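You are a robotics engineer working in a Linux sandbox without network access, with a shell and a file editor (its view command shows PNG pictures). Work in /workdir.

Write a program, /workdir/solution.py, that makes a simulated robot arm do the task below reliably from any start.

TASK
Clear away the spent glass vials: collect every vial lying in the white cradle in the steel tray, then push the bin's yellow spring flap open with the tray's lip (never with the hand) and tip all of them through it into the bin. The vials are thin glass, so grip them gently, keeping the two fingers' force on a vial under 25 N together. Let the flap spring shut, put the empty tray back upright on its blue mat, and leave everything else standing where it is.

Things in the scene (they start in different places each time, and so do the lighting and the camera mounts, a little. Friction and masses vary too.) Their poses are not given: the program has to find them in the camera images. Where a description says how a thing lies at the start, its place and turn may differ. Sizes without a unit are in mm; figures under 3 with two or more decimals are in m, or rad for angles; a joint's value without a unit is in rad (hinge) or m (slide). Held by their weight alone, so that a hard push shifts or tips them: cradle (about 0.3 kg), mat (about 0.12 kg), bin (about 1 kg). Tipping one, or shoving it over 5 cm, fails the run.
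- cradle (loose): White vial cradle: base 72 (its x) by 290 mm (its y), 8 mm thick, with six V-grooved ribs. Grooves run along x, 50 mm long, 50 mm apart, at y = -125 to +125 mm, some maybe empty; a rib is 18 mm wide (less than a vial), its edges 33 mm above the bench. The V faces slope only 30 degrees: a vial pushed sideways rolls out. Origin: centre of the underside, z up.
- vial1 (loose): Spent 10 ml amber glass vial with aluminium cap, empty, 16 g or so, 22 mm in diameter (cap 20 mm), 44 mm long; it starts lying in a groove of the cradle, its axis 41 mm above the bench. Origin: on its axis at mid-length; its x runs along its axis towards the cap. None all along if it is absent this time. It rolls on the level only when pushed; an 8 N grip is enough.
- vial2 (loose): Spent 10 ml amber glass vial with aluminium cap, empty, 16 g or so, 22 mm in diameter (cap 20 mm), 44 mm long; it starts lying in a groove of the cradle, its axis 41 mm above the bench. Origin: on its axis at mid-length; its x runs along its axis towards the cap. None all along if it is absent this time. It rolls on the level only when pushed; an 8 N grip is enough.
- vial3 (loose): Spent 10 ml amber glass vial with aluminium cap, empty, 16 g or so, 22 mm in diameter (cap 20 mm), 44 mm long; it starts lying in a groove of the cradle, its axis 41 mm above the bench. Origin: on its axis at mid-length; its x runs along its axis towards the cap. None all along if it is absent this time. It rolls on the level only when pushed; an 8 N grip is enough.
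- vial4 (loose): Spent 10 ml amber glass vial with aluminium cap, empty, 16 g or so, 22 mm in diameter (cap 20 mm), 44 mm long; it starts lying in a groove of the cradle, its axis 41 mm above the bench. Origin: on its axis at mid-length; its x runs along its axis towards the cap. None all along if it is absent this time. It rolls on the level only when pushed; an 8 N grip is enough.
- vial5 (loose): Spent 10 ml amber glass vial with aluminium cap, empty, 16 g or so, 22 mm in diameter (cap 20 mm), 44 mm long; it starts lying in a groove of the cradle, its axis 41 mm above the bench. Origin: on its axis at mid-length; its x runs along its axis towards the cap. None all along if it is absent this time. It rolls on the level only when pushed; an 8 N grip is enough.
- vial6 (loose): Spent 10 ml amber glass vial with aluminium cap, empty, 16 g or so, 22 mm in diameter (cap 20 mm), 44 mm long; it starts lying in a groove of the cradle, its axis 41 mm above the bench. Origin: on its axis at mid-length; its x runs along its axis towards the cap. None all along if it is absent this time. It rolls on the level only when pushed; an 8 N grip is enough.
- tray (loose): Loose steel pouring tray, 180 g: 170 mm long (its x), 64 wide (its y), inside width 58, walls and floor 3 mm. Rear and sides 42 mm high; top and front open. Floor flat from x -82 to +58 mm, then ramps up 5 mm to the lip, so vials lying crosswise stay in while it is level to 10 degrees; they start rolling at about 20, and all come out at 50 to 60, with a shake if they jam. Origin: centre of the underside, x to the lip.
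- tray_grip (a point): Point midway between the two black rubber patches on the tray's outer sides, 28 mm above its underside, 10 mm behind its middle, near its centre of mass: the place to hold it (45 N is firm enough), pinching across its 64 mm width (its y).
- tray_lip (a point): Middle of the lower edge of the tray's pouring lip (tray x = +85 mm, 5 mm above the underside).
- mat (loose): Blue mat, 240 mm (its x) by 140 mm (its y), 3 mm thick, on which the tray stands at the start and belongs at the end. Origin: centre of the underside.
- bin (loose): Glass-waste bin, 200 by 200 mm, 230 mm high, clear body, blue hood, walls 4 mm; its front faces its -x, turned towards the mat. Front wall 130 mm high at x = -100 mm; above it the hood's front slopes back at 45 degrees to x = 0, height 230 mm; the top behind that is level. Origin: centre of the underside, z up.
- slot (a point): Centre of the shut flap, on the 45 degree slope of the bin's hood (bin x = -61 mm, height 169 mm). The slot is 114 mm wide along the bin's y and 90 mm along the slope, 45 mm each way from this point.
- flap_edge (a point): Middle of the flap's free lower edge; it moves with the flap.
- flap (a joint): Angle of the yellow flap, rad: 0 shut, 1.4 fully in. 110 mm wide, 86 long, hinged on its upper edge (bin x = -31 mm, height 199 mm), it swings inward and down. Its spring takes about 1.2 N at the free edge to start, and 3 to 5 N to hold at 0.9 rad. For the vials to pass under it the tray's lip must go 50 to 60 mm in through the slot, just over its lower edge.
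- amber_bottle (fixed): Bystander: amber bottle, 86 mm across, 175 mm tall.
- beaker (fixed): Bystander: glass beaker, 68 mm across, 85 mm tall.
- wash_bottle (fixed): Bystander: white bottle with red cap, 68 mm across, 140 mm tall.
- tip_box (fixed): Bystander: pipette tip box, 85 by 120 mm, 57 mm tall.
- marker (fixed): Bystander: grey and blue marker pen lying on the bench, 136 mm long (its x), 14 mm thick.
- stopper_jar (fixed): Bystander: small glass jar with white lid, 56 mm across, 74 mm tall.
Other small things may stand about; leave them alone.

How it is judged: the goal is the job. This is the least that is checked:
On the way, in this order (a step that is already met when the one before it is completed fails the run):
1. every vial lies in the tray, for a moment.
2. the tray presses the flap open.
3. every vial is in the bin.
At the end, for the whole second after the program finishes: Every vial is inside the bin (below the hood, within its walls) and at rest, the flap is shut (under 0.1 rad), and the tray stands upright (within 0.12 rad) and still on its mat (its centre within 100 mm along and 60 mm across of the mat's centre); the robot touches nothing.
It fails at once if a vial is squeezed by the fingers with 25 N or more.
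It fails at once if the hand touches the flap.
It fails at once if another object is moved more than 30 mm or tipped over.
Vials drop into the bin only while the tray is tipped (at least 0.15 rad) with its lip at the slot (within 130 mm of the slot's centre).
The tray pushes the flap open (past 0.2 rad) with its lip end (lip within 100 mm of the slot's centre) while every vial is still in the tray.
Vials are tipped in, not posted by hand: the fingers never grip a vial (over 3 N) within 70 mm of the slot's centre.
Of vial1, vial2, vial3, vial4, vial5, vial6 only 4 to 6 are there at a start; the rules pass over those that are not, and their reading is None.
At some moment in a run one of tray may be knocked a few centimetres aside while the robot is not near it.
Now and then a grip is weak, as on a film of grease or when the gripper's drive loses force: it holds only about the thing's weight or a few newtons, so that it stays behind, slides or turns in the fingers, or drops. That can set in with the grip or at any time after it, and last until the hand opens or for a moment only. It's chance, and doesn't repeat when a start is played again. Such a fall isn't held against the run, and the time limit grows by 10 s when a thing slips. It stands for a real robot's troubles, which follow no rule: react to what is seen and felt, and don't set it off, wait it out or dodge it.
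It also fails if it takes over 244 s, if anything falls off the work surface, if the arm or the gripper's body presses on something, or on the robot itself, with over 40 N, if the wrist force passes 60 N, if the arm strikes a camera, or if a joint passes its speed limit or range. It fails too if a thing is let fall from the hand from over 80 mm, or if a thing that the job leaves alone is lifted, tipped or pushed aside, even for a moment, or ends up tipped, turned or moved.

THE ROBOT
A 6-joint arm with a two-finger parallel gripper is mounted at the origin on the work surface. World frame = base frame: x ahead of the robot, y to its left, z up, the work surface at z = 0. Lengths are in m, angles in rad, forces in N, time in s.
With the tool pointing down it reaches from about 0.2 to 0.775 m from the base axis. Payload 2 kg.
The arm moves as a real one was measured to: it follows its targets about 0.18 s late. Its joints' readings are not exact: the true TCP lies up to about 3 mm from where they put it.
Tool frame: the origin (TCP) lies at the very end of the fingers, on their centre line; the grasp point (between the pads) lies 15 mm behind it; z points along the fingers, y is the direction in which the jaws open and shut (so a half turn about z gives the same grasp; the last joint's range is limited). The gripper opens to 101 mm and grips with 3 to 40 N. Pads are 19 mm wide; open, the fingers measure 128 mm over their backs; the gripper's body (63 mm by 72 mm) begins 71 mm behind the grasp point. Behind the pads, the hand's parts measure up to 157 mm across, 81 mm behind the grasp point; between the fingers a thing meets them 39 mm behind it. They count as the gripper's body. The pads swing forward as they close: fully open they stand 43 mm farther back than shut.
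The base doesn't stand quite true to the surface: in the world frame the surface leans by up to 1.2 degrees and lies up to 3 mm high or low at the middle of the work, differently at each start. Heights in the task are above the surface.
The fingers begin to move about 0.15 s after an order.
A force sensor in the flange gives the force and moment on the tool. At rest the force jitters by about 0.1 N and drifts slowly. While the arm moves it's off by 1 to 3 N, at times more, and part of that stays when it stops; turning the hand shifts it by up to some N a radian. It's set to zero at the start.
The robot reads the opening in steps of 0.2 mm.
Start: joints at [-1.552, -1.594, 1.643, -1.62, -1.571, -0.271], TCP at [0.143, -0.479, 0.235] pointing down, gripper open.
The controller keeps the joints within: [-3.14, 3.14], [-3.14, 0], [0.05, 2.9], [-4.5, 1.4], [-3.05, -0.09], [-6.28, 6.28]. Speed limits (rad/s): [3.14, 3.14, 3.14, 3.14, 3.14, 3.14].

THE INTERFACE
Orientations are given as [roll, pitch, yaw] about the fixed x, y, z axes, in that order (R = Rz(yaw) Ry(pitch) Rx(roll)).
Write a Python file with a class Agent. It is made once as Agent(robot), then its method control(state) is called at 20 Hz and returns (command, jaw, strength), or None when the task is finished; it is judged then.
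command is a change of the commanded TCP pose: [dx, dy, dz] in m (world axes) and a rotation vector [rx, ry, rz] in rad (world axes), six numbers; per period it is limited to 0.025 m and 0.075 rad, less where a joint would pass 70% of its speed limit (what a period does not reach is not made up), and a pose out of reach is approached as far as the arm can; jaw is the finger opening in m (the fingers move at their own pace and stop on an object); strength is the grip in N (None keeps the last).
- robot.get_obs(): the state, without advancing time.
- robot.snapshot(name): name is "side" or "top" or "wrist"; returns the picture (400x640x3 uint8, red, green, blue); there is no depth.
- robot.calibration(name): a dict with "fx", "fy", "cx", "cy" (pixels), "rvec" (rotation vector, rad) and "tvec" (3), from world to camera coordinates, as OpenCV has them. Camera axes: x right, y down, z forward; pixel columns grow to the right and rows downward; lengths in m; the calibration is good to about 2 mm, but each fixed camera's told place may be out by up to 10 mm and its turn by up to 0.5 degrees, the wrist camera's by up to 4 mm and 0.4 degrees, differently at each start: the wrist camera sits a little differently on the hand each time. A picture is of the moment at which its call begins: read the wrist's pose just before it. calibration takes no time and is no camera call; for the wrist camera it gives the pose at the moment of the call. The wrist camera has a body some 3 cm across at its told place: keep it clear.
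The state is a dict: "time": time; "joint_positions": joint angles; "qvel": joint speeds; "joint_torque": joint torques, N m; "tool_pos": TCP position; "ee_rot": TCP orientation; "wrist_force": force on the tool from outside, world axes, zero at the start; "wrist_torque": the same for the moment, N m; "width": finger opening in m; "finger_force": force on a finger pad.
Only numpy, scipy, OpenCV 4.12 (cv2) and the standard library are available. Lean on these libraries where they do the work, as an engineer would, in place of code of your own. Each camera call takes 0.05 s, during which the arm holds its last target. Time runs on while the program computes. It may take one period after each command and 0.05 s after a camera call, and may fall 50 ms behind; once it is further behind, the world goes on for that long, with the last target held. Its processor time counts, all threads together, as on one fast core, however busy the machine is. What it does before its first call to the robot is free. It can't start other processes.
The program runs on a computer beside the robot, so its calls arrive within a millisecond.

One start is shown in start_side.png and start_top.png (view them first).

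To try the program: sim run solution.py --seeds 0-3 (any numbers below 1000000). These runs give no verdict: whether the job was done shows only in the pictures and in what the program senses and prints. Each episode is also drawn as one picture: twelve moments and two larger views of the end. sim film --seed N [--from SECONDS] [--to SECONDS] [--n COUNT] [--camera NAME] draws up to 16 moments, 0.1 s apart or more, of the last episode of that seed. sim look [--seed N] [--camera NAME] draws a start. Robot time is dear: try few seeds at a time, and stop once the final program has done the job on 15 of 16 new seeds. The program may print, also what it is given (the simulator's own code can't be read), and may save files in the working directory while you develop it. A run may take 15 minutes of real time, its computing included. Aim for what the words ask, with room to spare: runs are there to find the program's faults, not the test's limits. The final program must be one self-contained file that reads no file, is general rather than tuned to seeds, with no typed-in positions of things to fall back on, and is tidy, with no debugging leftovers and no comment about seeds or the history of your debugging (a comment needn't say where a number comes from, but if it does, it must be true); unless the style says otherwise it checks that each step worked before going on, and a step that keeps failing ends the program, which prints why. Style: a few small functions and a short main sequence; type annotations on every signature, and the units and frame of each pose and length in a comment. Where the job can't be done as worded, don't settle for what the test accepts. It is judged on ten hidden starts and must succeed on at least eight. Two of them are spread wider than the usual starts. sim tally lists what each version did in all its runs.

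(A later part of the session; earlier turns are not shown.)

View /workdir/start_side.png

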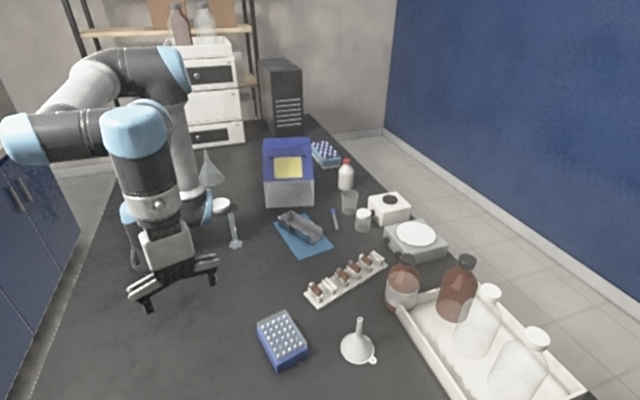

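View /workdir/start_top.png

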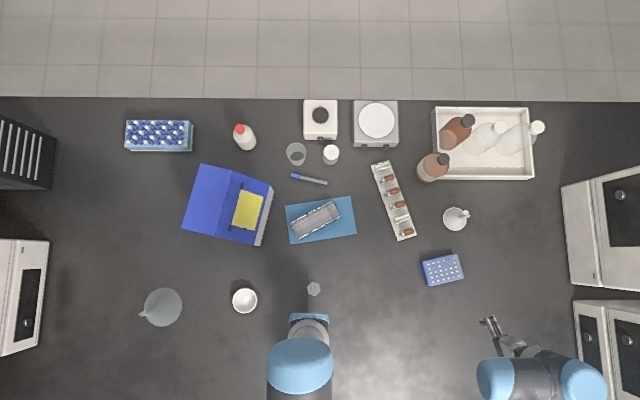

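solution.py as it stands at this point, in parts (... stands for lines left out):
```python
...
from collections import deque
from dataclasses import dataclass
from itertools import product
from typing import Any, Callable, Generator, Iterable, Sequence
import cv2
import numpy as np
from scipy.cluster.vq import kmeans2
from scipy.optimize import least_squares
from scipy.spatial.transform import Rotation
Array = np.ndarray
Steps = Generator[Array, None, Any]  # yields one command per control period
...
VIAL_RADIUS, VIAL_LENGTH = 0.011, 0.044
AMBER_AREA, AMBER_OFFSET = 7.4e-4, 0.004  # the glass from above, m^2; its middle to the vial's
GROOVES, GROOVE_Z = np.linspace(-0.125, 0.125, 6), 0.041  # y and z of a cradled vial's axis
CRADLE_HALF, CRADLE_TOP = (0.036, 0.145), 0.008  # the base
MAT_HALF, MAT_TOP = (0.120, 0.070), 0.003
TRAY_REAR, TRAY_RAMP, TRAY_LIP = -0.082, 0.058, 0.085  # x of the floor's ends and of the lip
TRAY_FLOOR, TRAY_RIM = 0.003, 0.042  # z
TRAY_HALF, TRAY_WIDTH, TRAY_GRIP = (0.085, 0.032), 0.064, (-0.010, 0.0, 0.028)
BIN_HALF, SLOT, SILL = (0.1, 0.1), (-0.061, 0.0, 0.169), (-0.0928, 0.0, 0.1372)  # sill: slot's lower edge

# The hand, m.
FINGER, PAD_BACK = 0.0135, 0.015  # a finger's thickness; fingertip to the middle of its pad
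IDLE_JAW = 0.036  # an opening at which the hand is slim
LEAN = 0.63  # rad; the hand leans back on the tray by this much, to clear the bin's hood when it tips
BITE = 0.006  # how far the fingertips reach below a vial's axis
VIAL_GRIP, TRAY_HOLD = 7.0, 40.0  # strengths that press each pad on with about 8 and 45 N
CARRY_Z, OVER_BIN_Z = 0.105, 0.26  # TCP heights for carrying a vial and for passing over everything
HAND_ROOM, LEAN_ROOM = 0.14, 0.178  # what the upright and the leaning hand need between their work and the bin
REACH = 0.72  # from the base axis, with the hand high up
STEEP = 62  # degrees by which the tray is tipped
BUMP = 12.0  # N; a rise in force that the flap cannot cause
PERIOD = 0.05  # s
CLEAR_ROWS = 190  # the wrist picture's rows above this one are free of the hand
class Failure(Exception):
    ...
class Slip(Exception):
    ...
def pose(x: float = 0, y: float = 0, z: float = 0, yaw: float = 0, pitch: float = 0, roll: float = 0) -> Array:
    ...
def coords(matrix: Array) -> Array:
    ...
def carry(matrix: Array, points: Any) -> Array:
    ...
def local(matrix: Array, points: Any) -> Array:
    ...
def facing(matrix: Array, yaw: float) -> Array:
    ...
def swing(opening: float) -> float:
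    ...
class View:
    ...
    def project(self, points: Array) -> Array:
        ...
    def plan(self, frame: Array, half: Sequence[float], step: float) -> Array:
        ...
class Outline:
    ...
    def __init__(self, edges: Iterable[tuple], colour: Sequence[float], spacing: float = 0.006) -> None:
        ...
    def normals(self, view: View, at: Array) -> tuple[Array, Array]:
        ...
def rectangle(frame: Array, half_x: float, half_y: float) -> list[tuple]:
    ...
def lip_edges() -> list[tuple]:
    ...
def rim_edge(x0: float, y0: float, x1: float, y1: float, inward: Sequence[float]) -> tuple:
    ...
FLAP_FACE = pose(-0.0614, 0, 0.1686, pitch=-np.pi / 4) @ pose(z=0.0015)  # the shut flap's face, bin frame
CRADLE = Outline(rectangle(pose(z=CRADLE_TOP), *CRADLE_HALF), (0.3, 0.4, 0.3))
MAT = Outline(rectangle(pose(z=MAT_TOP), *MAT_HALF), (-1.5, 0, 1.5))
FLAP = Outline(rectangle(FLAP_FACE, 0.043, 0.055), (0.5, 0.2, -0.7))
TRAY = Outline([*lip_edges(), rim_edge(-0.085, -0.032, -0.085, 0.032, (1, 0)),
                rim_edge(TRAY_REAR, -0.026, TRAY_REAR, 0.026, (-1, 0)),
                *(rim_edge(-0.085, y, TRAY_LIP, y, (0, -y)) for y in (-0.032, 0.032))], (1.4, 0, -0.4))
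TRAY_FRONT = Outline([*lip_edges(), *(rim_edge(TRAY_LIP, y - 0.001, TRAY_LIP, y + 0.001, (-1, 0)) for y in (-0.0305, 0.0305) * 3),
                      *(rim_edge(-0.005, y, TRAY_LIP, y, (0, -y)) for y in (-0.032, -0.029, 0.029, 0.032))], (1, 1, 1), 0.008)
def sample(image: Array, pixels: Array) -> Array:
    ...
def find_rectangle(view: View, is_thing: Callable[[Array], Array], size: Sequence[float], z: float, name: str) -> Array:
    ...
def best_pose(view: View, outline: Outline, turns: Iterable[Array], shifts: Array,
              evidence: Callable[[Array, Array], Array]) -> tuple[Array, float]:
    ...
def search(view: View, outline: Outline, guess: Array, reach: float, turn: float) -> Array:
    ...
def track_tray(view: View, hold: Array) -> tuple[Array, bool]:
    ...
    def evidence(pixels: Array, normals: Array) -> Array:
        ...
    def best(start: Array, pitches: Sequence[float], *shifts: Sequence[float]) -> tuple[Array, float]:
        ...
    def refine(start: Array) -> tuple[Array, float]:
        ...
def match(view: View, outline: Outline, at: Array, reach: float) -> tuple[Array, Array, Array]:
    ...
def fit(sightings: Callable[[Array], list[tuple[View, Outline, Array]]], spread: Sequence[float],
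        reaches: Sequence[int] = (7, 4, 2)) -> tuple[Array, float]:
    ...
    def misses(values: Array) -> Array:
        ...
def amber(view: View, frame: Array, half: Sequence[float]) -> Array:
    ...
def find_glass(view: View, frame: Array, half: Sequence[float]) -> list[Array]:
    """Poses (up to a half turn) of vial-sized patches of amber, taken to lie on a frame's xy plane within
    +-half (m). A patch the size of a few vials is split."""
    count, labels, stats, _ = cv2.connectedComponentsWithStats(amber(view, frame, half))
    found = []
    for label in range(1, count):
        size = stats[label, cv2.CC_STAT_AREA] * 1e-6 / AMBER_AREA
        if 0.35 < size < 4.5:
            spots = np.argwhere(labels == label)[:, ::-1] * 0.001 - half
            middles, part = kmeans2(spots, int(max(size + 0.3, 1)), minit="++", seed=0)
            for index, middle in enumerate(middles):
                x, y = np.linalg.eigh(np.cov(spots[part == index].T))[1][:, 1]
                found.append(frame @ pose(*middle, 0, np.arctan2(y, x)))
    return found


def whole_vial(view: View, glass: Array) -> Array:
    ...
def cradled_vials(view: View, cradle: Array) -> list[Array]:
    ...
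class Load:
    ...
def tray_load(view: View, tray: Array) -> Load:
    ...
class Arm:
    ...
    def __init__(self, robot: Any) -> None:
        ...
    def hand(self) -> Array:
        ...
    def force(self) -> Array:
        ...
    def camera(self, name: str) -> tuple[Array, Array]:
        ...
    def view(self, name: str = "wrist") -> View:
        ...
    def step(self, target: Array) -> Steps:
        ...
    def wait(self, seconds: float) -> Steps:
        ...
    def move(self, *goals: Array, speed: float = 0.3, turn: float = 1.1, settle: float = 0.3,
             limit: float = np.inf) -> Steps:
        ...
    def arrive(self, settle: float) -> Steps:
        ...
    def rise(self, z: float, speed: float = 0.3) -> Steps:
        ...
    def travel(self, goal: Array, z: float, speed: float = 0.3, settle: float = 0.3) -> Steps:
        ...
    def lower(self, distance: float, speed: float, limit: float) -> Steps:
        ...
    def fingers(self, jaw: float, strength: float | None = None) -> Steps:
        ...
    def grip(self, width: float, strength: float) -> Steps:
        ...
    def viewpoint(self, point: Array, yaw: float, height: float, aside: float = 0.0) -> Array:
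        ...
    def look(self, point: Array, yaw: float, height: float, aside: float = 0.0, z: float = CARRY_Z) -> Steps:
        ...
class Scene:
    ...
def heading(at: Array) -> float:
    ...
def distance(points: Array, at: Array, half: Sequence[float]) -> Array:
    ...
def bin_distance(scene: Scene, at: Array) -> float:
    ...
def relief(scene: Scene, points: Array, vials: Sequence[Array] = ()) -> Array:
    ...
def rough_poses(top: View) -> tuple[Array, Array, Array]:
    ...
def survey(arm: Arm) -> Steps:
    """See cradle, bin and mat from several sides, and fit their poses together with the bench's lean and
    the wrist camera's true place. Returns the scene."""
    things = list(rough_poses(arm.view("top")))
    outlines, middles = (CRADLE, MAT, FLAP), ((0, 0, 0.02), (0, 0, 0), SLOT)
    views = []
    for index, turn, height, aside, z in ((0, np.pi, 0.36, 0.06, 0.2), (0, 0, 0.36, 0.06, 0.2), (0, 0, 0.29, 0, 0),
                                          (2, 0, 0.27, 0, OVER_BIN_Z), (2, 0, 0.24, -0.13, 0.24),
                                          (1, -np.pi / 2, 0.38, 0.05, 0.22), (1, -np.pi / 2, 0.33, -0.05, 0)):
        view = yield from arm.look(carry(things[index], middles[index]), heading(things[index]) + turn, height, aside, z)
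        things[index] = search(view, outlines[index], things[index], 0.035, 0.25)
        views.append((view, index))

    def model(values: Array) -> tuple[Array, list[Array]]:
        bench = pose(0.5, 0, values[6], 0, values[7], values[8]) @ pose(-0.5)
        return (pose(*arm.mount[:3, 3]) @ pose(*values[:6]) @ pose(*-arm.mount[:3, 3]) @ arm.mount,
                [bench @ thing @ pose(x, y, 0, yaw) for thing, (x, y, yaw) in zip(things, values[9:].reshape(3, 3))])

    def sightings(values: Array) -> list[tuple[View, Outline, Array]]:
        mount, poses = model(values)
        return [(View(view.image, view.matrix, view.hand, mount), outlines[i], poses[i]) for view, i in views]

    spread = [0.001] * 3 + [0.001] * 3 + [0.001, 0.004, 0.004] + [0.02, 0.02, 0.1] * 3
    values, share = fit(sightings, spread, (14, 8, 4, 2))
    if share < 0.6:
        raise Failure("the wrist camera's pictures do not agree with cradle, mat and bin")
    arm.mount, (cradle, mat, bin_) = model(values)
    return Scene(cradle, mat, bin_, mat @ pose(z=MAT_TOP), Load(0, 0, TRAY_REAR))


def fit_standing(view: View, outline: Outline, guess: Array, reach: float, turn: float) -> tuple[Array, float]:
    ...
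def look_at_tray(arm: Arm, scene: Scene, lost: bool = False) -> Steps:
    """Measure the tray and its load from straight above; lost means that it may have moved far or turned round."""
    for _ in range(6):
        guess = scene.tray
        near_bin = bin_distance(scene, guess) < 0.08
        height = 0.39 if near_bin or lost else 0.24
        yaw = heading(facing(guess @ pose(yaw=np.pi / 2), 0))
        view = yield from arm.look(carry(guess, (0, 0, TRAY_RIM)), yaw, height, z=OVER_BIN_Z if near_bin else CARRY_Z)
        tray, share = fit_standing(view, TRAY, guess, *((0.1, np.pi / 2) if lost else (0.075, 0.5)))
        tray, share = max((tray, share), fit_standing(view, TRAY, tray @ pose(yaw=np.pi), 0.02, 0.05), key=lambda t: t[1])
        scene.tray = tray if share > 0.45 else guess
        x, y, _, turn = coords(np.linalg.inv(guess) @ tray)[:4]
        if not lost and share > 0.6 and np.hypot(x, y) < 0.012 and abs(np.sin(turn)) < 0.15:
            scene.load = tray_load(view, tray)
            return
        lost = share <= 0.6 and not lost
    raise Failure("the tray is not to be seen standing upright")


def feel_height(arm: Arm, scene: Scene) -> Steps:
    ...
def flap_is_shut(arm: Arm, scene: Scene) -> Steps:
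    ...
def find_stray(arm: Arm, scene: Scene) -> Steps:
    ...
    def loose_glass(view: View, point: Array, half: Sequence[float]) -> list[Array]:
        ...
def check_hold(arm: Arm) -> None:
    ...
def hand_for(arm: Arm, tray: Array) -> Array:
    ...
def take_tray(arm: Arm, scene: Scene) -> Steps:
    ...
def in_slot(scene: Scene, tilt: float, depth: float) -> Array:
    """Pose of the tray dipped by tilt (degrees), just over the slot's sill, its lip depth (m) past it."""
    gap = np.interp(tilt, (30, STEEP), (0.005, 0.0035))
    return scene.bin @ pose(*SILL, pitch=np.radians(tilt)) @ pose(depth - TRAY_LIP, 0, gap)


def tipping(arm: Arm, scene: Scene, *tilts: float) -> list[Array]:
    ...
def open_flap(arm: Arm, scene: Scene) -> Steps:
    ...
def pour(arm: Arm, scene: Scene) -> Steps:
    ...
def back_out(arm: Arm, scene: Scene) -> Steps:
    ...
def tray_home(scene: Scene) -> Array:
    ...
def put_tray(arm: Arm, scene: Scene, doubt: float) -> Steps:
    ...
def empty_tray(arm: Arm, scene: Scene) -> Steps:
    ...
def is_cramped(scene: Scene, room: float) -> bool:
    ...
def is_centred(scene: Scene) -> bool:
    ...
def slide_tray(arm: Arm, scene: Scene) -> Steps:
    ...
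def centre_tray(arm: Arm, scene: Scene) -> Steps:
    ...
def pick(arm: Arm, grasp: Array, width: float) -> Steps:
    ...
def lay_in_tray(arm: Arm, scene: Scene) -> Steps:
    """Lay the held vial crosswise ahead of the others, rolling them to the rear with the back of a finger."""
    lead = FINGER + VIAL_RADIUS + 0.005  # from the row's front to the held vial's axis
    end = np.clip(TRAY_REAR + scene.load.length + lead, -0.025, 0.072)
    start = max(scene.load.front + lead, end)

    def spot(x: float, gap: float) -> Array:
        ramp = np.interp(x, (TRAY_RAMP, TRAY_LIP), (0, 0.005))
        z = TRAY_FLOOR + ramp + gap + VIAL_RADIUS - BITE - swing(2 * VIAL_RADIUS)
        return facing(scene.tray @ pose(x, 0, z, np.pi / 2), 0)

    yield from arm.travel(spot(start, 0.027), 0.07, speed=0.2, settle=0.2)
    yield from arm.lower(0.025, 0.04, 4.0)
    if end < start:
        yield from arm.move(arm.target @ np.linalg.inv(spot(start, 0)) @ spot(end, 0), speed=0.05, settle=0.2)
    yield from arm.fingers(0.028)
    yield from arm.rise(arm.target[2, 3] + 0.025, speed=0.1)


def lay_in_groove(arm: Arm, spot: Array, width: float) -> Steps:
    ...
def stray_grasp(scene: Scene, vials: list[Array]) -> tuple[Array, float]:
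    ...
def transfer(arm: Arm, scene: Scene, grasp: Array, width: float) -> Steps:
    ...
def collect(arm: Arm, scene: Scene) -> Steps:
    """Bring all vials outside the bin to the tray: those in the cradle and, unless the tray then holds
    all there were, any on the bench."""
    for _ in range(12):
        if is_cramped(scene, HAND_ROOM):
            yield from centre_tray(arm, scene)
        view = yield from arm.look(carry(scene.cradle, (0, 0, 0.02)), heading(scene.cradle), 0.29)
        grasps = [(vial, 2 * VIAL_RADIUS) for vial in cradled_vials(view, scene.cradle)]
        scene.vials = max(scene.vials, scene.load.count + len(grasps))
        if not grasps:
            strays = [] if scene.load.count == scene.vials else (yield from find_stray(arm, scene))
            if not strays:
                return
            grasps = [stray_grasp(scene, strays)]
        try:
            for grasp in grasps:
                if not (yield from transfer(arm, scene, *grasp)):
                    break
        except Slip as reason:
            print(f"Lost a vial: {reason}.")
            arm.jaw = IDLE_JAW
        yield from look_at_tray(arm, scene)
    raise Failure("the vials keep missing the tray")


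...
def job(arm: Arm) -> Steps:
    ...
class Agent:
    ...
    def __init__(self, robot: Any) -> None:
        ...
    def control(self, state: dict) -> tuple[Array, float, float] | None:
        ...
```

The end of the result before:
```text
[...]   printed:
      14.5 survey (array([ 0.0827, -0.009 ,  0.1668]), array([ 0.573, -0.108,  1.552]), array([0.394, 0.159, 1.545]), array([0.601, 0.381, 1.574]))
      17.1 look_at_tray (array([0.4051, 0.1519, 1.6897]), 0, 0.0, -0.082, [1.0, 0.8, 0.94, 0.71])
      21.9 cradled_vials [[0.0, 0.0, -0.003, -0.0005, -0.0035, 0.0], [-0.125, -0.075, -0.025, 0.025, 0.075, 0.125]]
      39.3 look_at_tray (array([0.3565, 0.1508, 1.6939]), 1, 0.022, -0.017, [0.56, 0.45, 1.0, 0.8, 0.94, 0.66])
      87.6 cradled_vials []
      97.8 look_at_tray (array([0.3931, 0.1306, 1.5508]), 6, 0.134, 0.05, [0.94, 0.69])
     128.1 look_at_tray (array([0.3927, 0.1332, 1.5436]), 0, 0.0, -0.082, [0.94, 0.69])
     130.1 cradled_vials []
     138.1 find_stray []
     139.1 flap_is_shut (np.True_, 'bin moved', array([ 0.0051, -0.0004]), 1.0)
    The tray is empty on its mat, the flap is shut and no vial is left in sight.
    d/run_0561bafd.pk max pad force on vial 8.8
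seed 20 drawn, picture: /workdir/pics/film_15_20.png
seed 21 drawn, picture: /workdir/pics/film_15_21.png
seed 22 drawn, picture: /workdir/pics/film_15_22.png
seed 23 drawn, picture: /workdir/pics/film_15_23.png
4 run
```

```bash
cd /workdir; cat > t9.py <<'E'
from solution import *
import pickle,sys
I=[]
for f,a,b in (('d/run_053a88f7.pk',136.5,148.6),('d/run_05465449.pk',128.2,141.5)):
    L=pickle.load(open(f,'rb'))
    for v in L['views']:
        if a<v[0]<b:
            vw=View(*v[1:5]); c=(vw.hand@vw.mount); p=c[:3,3]; d=c[:3,:3]@[0,-.29,1]; q=p+d*(.014-p[2])/d[2]
            im=v[1][:200].copy()
            for g in find_glass(vw,pose(*q,heading(vw.hand)),(.12,.3)): cv2.circle(im,tuple(np.int32(vw.project(g[:3,3]))),14,(0,255,0),1)
            I.append(im[...,::-1])
while len(I)%3: I.append(I[0]*0)
cv2.imwrite('m.png',np.vstack([np.hstack(I[i:i+3]) for i in range(0,len(I),3)]))
E
python3 t9.py
```

View /workdir/m.png

View /workdir/pics/film_15_23.png

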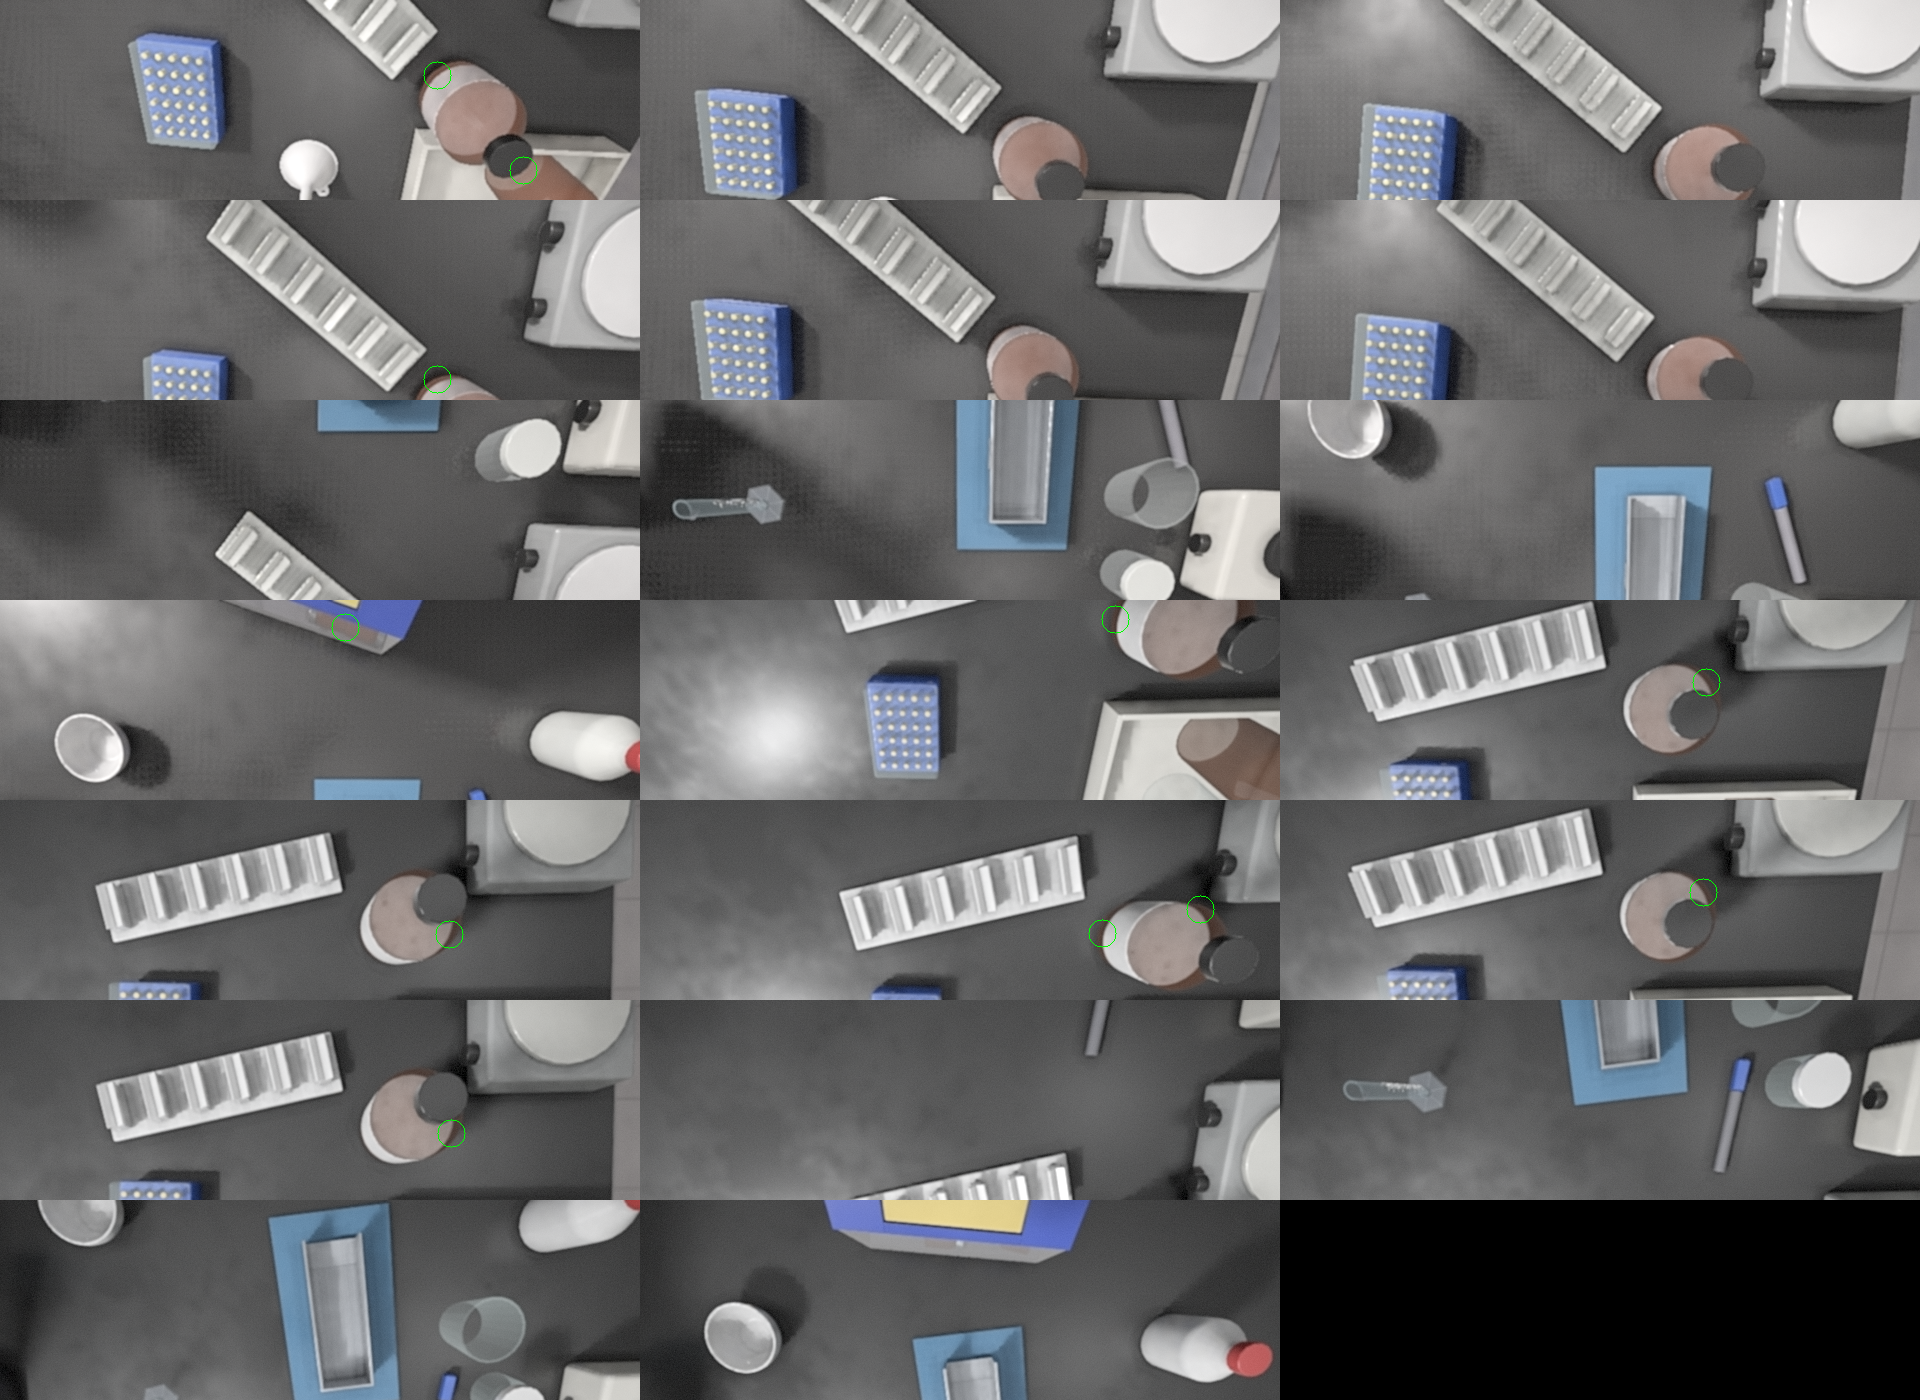

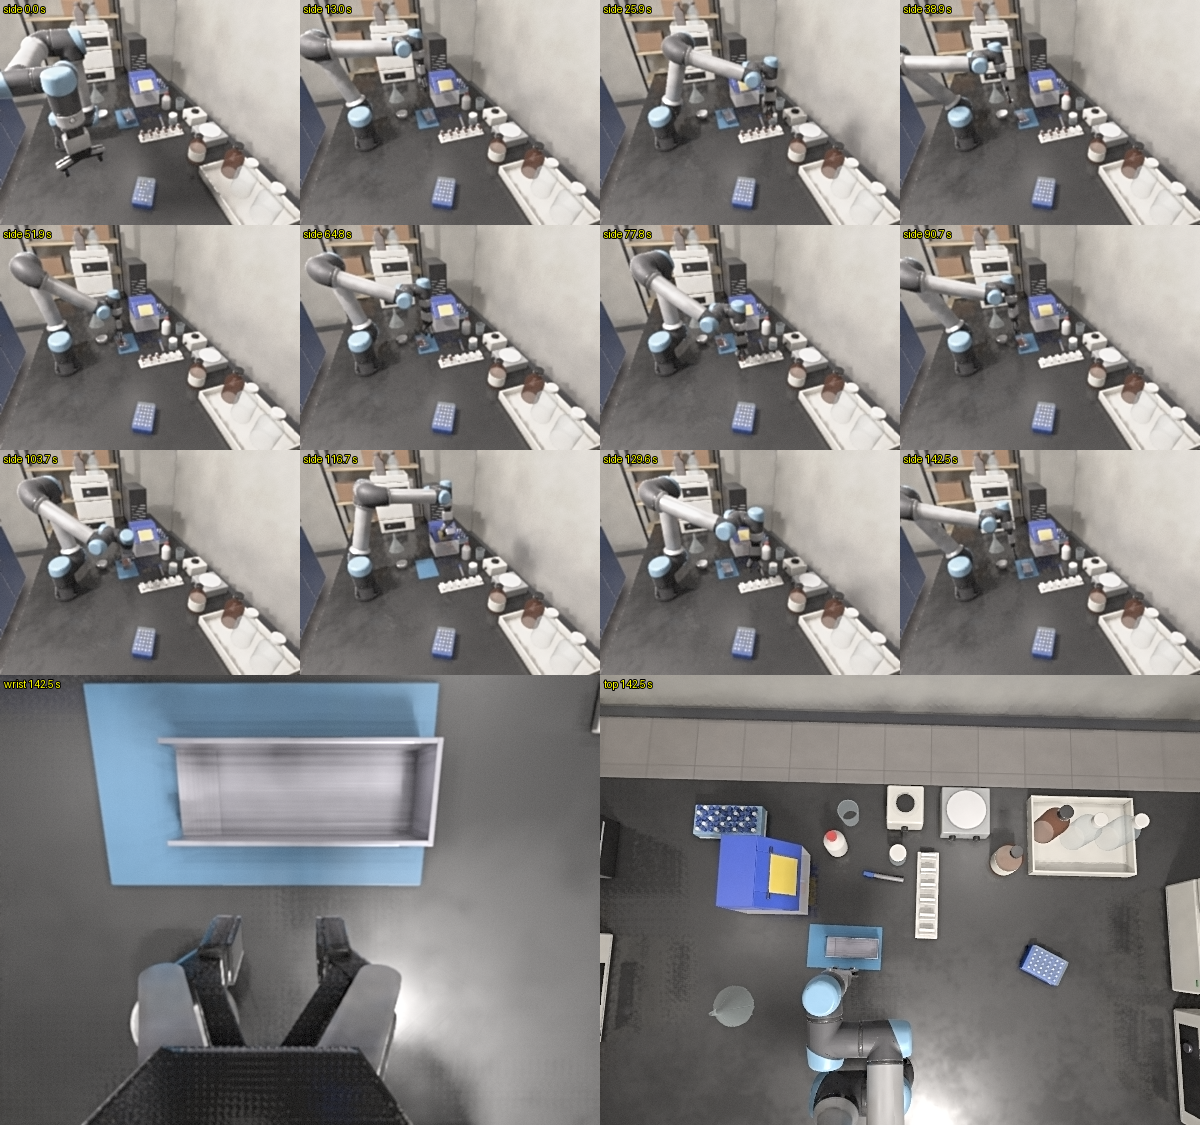

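```bash
cd /workdir; python3 - <<'E'
s=open('solution.py').read()
def rep(a,b):
    global s
    assert s.count(a)==1,(a,s.count(a)); s=s.replace(a,b)
rep("CARRY_Z, OVER_BIN_Z = 0.105, 0.26  # TCP heights for carrying a vial and for passing over everything","CARRY_Z, OVER_BIN_Z = 0.155, 0.26  # TCP heights for passing over the small things, and over everything")
rep("(0, 0, 0.29, 0, 0)","(0, 0, 0.33, 0, 0)")
rep("heading(scene.cradle), 0.29)","heading(scene.cradle), 0.33)")
rep("or lost else 0.24","or lost else 0.29")
rep("arm.travel(spot(start, 0.027), 0.07, speed=0.2, settle=0.2)","arm.travel(spot(start, 0.027), CARRY_Z, speed=0.25)")
rep("np.interp(tilt, (30, STEEP), (0.005, 0.0035))","np.interp(tilt, (40, STEEP), (0.005, 0.002))")
rep('''    count, labels, stats, _ = cv2.connectedComponentsWithStats(amber(view, frame, half))
''','''    mask = amber(view, frame, half)
    count, labels, stats, _ = cv2.connectedComponentsWithStats(mask)
    thickness = 0.002 * cv2.distanceTransform(mask, cv2.DIST_L2, 3)
''')
rep("if 0.35 < size < 4.5:","if 0.35 < size < 4.5 and thickness[labels == label].max() > 0.014:")
open('solution.py','w').write(s)
E
cat > injv.py <<'E'

_I={'n':0,'held':False,'t0':0,'until':0,'done':set()}
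PLAN=__PLAN__
def inject(arm,st,r):
    held=.02<arm.held<.03
    if held and not _I['held']: _I['n']+=1; _I['t0']=st['time']
    _I['held']=held
    if held and _I['n'] in PLAN and _I['n'] not in _I['done'] and st['time']-_I['t0']>PLAN[_I['n']]:
        _I['done'].add(_I['n']); _I['until']=st['time']+.3; _p('INJECT drop at',st['tool_pos'])
    return (r[0],.027,r[2]) if st['time']<_I['until'] else r
E
rm -f old/*; mv d/run_* old/
(cat solution.py hook.py; sed 's/__PLAN__/{1:0.75,3:1.4,5:2.2}/' injv.py) > dev.py; sim run dev.py --seeds 24-25
```

```text
seed 24: ran (171.37 s, 2.27 s of it while the program computed)
  peaks (forces smoothed over 0.04 s; joint_speed as a share of its limit): {'wrist_N': 32.7, 'joint_speed': 0.5}
  printed:
      13.8 survey (array([ 0.0775, -0.0136,  0.1731]), array([ 0.531, -0.182,  1.532]), array([0.426, 0.046, 1.663]), array([0.5  , 0.312, 1.498]))
      16.2 look_at_tray (array([0.4438, 0.0371, 1.6939]), 0, 0.0, -0.082, [1.0, 0.69, 0.98, 0.79])
      21.7 cradled_vials [[0.0, -0.0, -0.0035, 0.0, -0.0035], [-0.125, -0.025, 0.025, 0.075, 0.125]]
      25.5 INJECT drop at [ 0.6544 -0.1882  0.0658]
      26.1 look_at_tray SLIP it left the fingers
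    Lost a vial: it left the fingers.
      29.6 cradled_vials [[-0.0, -0.0035, 0.0, -0.0035], [-0.025, 0.025, 0.075, 0.125]]
      43.8 INJECT drop at [ 0.4804 -0.1401  0.1547]
      44.4 look_at_tray SLIP it left the fingers
    Lost a vial: it left the fingers.
      46.1 look_at_tray (array([0.3981, 0.0542, 1.7099]), 1, 0.022, -0.006, [0.9, 0.62, 0.98, 0.79])
      48.1 cradled_vials [[0.0, -0.0035], [0.075, 0.125]]
      64.7 INJECT drop at [0.3496 0.0127 0.1554]
      65.3 lay_in_tray SLIP it left the fingers
    Lost a vial: it left the fingers.
      67.9 cradled_vials []
      71.9 find_stray [array([ 0.4332, -0.1293,  0.0084,  3.138 ,  0.    ,  0.    ])]
      71.9 stray_grasp [array([ 0.4332, -0.1293,  0.0084,  1.5672,  0.    ,  0.    ]), 0.044]
      83.6 cradled_vials [[0.0005], [0.075]]
      96.4 cradled_vials []
     100.5 find_stray [array([ 0.6162, -0.0739,  0.0146, -2.3018,  0.    ,  0.    ])]
     100.5 stray_grasp [array([ 0.6162, -0.0739,  0.0146,  0.8398,  0.    ,  0.    ]), 0.022]
     103.1 pick SLIP the fingers landed on something
    Lost a vial: the fingers landed on something.
     107.1 cradled_vials []
     111.2 find_stray [array([ 0.6161, -0.0738,  0.0146, -2.3031,  0.    ,  0.    ])]
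     111.2 stray_grasp [array([ 0.6161, -0.0738,  0.0146,  0.8385,  0.    ,  0.    ]), 0.022]
     113.8 pick SLIP the fingers landed on something
    Lost a vial: the fingers landed on something.
     117.9 cradled_vials []
     121.9 find_stray [array([ 0.6161, -0.0738,  0.0146, -2.2952,  0.    ,  0.    ])]
     121.9 stray_grasp [array([ 0.6161, -0.0738,  0.0146,  0.8464,  0.    ,  0.    ]), 0.022]
     124.6 pick SLIP the fingers landed on something
    Lost a vial: the fingers landed on something.
     128.7 cradled_vials []
     132.7 find_stray [array([ 0.6162, -0.0739,  0.0146, -2.3141,  0.    ,  0.    ])]
     132.7 stray_grasp [array([ 0.6162, -0.0739,  0.0146,  0.8275,  0.    ,  0.    ]), 0.022]
     135.4 pick SLIP the fingers landed on something
    Lost a vial: the fingers landed on something.
     139.4 cradled_vials []
     143.5 find_stray [array([ 0.6161, -0.0738,  0.0146, -2.2952,  0.    ,  0.    ])]
     143.5 stray_grasp [array([ 0.6161, -0.0738,  0.0146,  0.8464,  0.    ,  0.    ]), 0.022]
     146.1 pick SLIP the fingers landed on something
    Lost a vial: the fingers landed on something.
     150.2 cradled_vials []
     154.2 find_stray [array([ 0.6161, -0.0739,  0.0146, -2.304 ,  0.    ,  0.    ])]
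     154.2 stray_grasp [array([ 0.6161, -0.0739,  0.0146,  0.8376,  0.    ,  0.    ]), 0.022]
     156.9 pick SLIP the fingers landed on something
    Lost a vial: the fingers landed on something.
     161.0 cradled_vials []
     165.0 find_stray [array([ 0.6162, -0.0738,  0.0146, -2.3123,  0.    ,  0.    ])]
     165.0 stray_grasp [array([ 0.6162, -0.0738,  0.0146,  0.8293,  0.    ,  0.    ]), 0.022]
     167.7 pick SLIP the fingers landed on something
    Lost a vial: the fingers landed on something.
    Stopped: the vials keep missing the tray
    d/run_053dbbe1.pk max pad force on vial 17.6
seed 25: ran (188.29 s, 1.89 s of it while the program computed)
  peaks (forces smoothed over 0.04 s; joint_speed as a share of its limit): {'wrist_N': 18.26, 'joint_speed': 0.6}
  printed:
      14.5 survey (array([ 0.0834, -0.0126,  0.1704]), array([ 0.53 , -0.265,  1.316]), array([0.416, 0.114, 1.348]), array([0.43 , 0.484, 1.386]))
      16.9 look_at_tray (array([0.4139, 0.1069, 1.6062]), 0, 0.0, -0.082, [1.0, 0.81, 0.99, 0.77])
      22.7 cradled_vials [[-0.0035, -0.003, -0.0015, -0.0, -0.001, -0.0], [-0.125, -0.075, -0.025, 0.025, 0.075, 0.125]]
      26.4 INJECT drop at [ 0.6497 -0.2997  0.066 ]
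      27.0 look_at_tray SLIP it left the fingers
    Lost a vial: it left the fingers.
      31.2 cradled_vials [[-0.003, -0.0015, -0.0, -0.001, -0.0], [-0.075, -0.025, 0.025, 0.075, 0.125]]
      45.7 INJECT drop at [ 0.5219 -0.2115  0.1552]
      46.3 look_at_tray SLIP it left the fingers
    Lost a vial: it left the fingers.
      49.5 cradled_vials [[-0.0, -0.001, -0.0], [0.025, 0.075, 0.125]]
      65.7 INJECT drop at [0.3703 0.0472 0.1584]
      66.4 lay_in_tray SLIP it left the fingers
    Lost a vial: it left the fingers.
      69.2 cradled_vials [[-0.0], [0.125]]
      82.5 cradled_vials []
      89.0 find_stray [array([ 0.6591,  0.0515,  0.0133, -1.6665,  0.    ,  0.    ])]
      89.0 stray_grasp [array([0.6591, 0.0515, 0.0133, 1.4751, 0.    , 0.    ]), 0.022]
      91.2 pick SLIP the fingers landed on something
    Lost a vial: the fingers landed on something.
      95.8 cradled_vials []
     102.3 find_stray [array([ 0.6591,  0.0514,  0.0133, -1.6664,  0.    ,  0.    ])]
     102.3 stray_grasp [array([0.6591, 0.0514, 0.0133, 1.4752, 0.    , 0.    ]), 0.022]
     104.5 pick SLIP the fingers landed on something
    Lost a vial: the fingers landed on something.
     109.1 cradled_vials []
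     115.6 find_stray [array([ 0.6589,  0.0516,  0.0133, -1.6771,  0.    ,  0.    ])]
     115.6 stray_grasp [array([0.6589, 0.0516, 0.0133, 1.4645, 0.    , 0.    ]), 0.022]
     117.9 pick SLIP the fingers landed on something
    Lost a vial: the fingers landed on something.
     122.4 cradled_vials []
     128.9 find_stray [array([ 0.659 ,  0.0514,  0.0133, -1.6666,  0.    ,  0.    ])]
     128.9 stray_grasp [array([0.659 , 0.0514, 0.0133, 1.475 , 0.    , 0.    ]), 0.022]
     131.1 pick SLIP the fingers landed on something
    Lost a vial: the fingers landed on something.
     135.7 cradled_vials []
     142.2 find_stray [array([ 0.659 ,  0.0516,  0.0133, -1.6771,  0.    ,  0.    ])]
     142.2 stray_grasp [array([0.659 , 0.0516, 0.0133, 1.4645, 0.    , 0.    ]), 0.022]
     144.5 pick SLIP the fingers landed on something
    Lost a vial: the fingers landed on something.
     149.1 cradled_vials []
     155.6 find_stray [array([ 0.659 ,  0.0516,  0.0133, -1.6745,  0.    ,  0.    ])]
     155.6 stray_grasp [array([0.659 , 0.0516, 0.0133, 1.4671, 0.    , 0.    ]), 0.022]
     157.8 pick SLIP the fingers landed on something
    Lost a vial: the fingers landed on something.
     162.4 cradled_vials []
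     168.9 find_stray [array([ 0.659 ,  0.0515,  0.0133, -1.6733,  0.    ,  0.    ])]
     168.9 stray_grasp [array([0.659 , 0.0515, 0.0133, 1.4683, 0.    , 0.    ]), 0.022]
     171.1 pick SLIP the fingers landed on something
    Lost a vial: the fingers landed on something.
     175.7 cradled_vials []
     182.2 find_stray [array([ 0.659 ,  0.0516,  0.0133, -1.6746,  0.    ,  0.    ])]
     182.2 stray_grasp [array([0.659 , 0.0516, 0.0133, 1.4669, 0.    , 0.    ]), 0.022]
     184.5 pick SLIP the fingers landed on something
    Lost a vial: the fingers landed on something.
    Stopped: the vials keep missing the tray
    d/run_05657360.pk max pad force on vial 8.7
seed 24 drawn, picture: /workdir/pics/film_17_24.png
seed 25 drawn, picture: /workdir/pics/film_17_25.png
2 run
```

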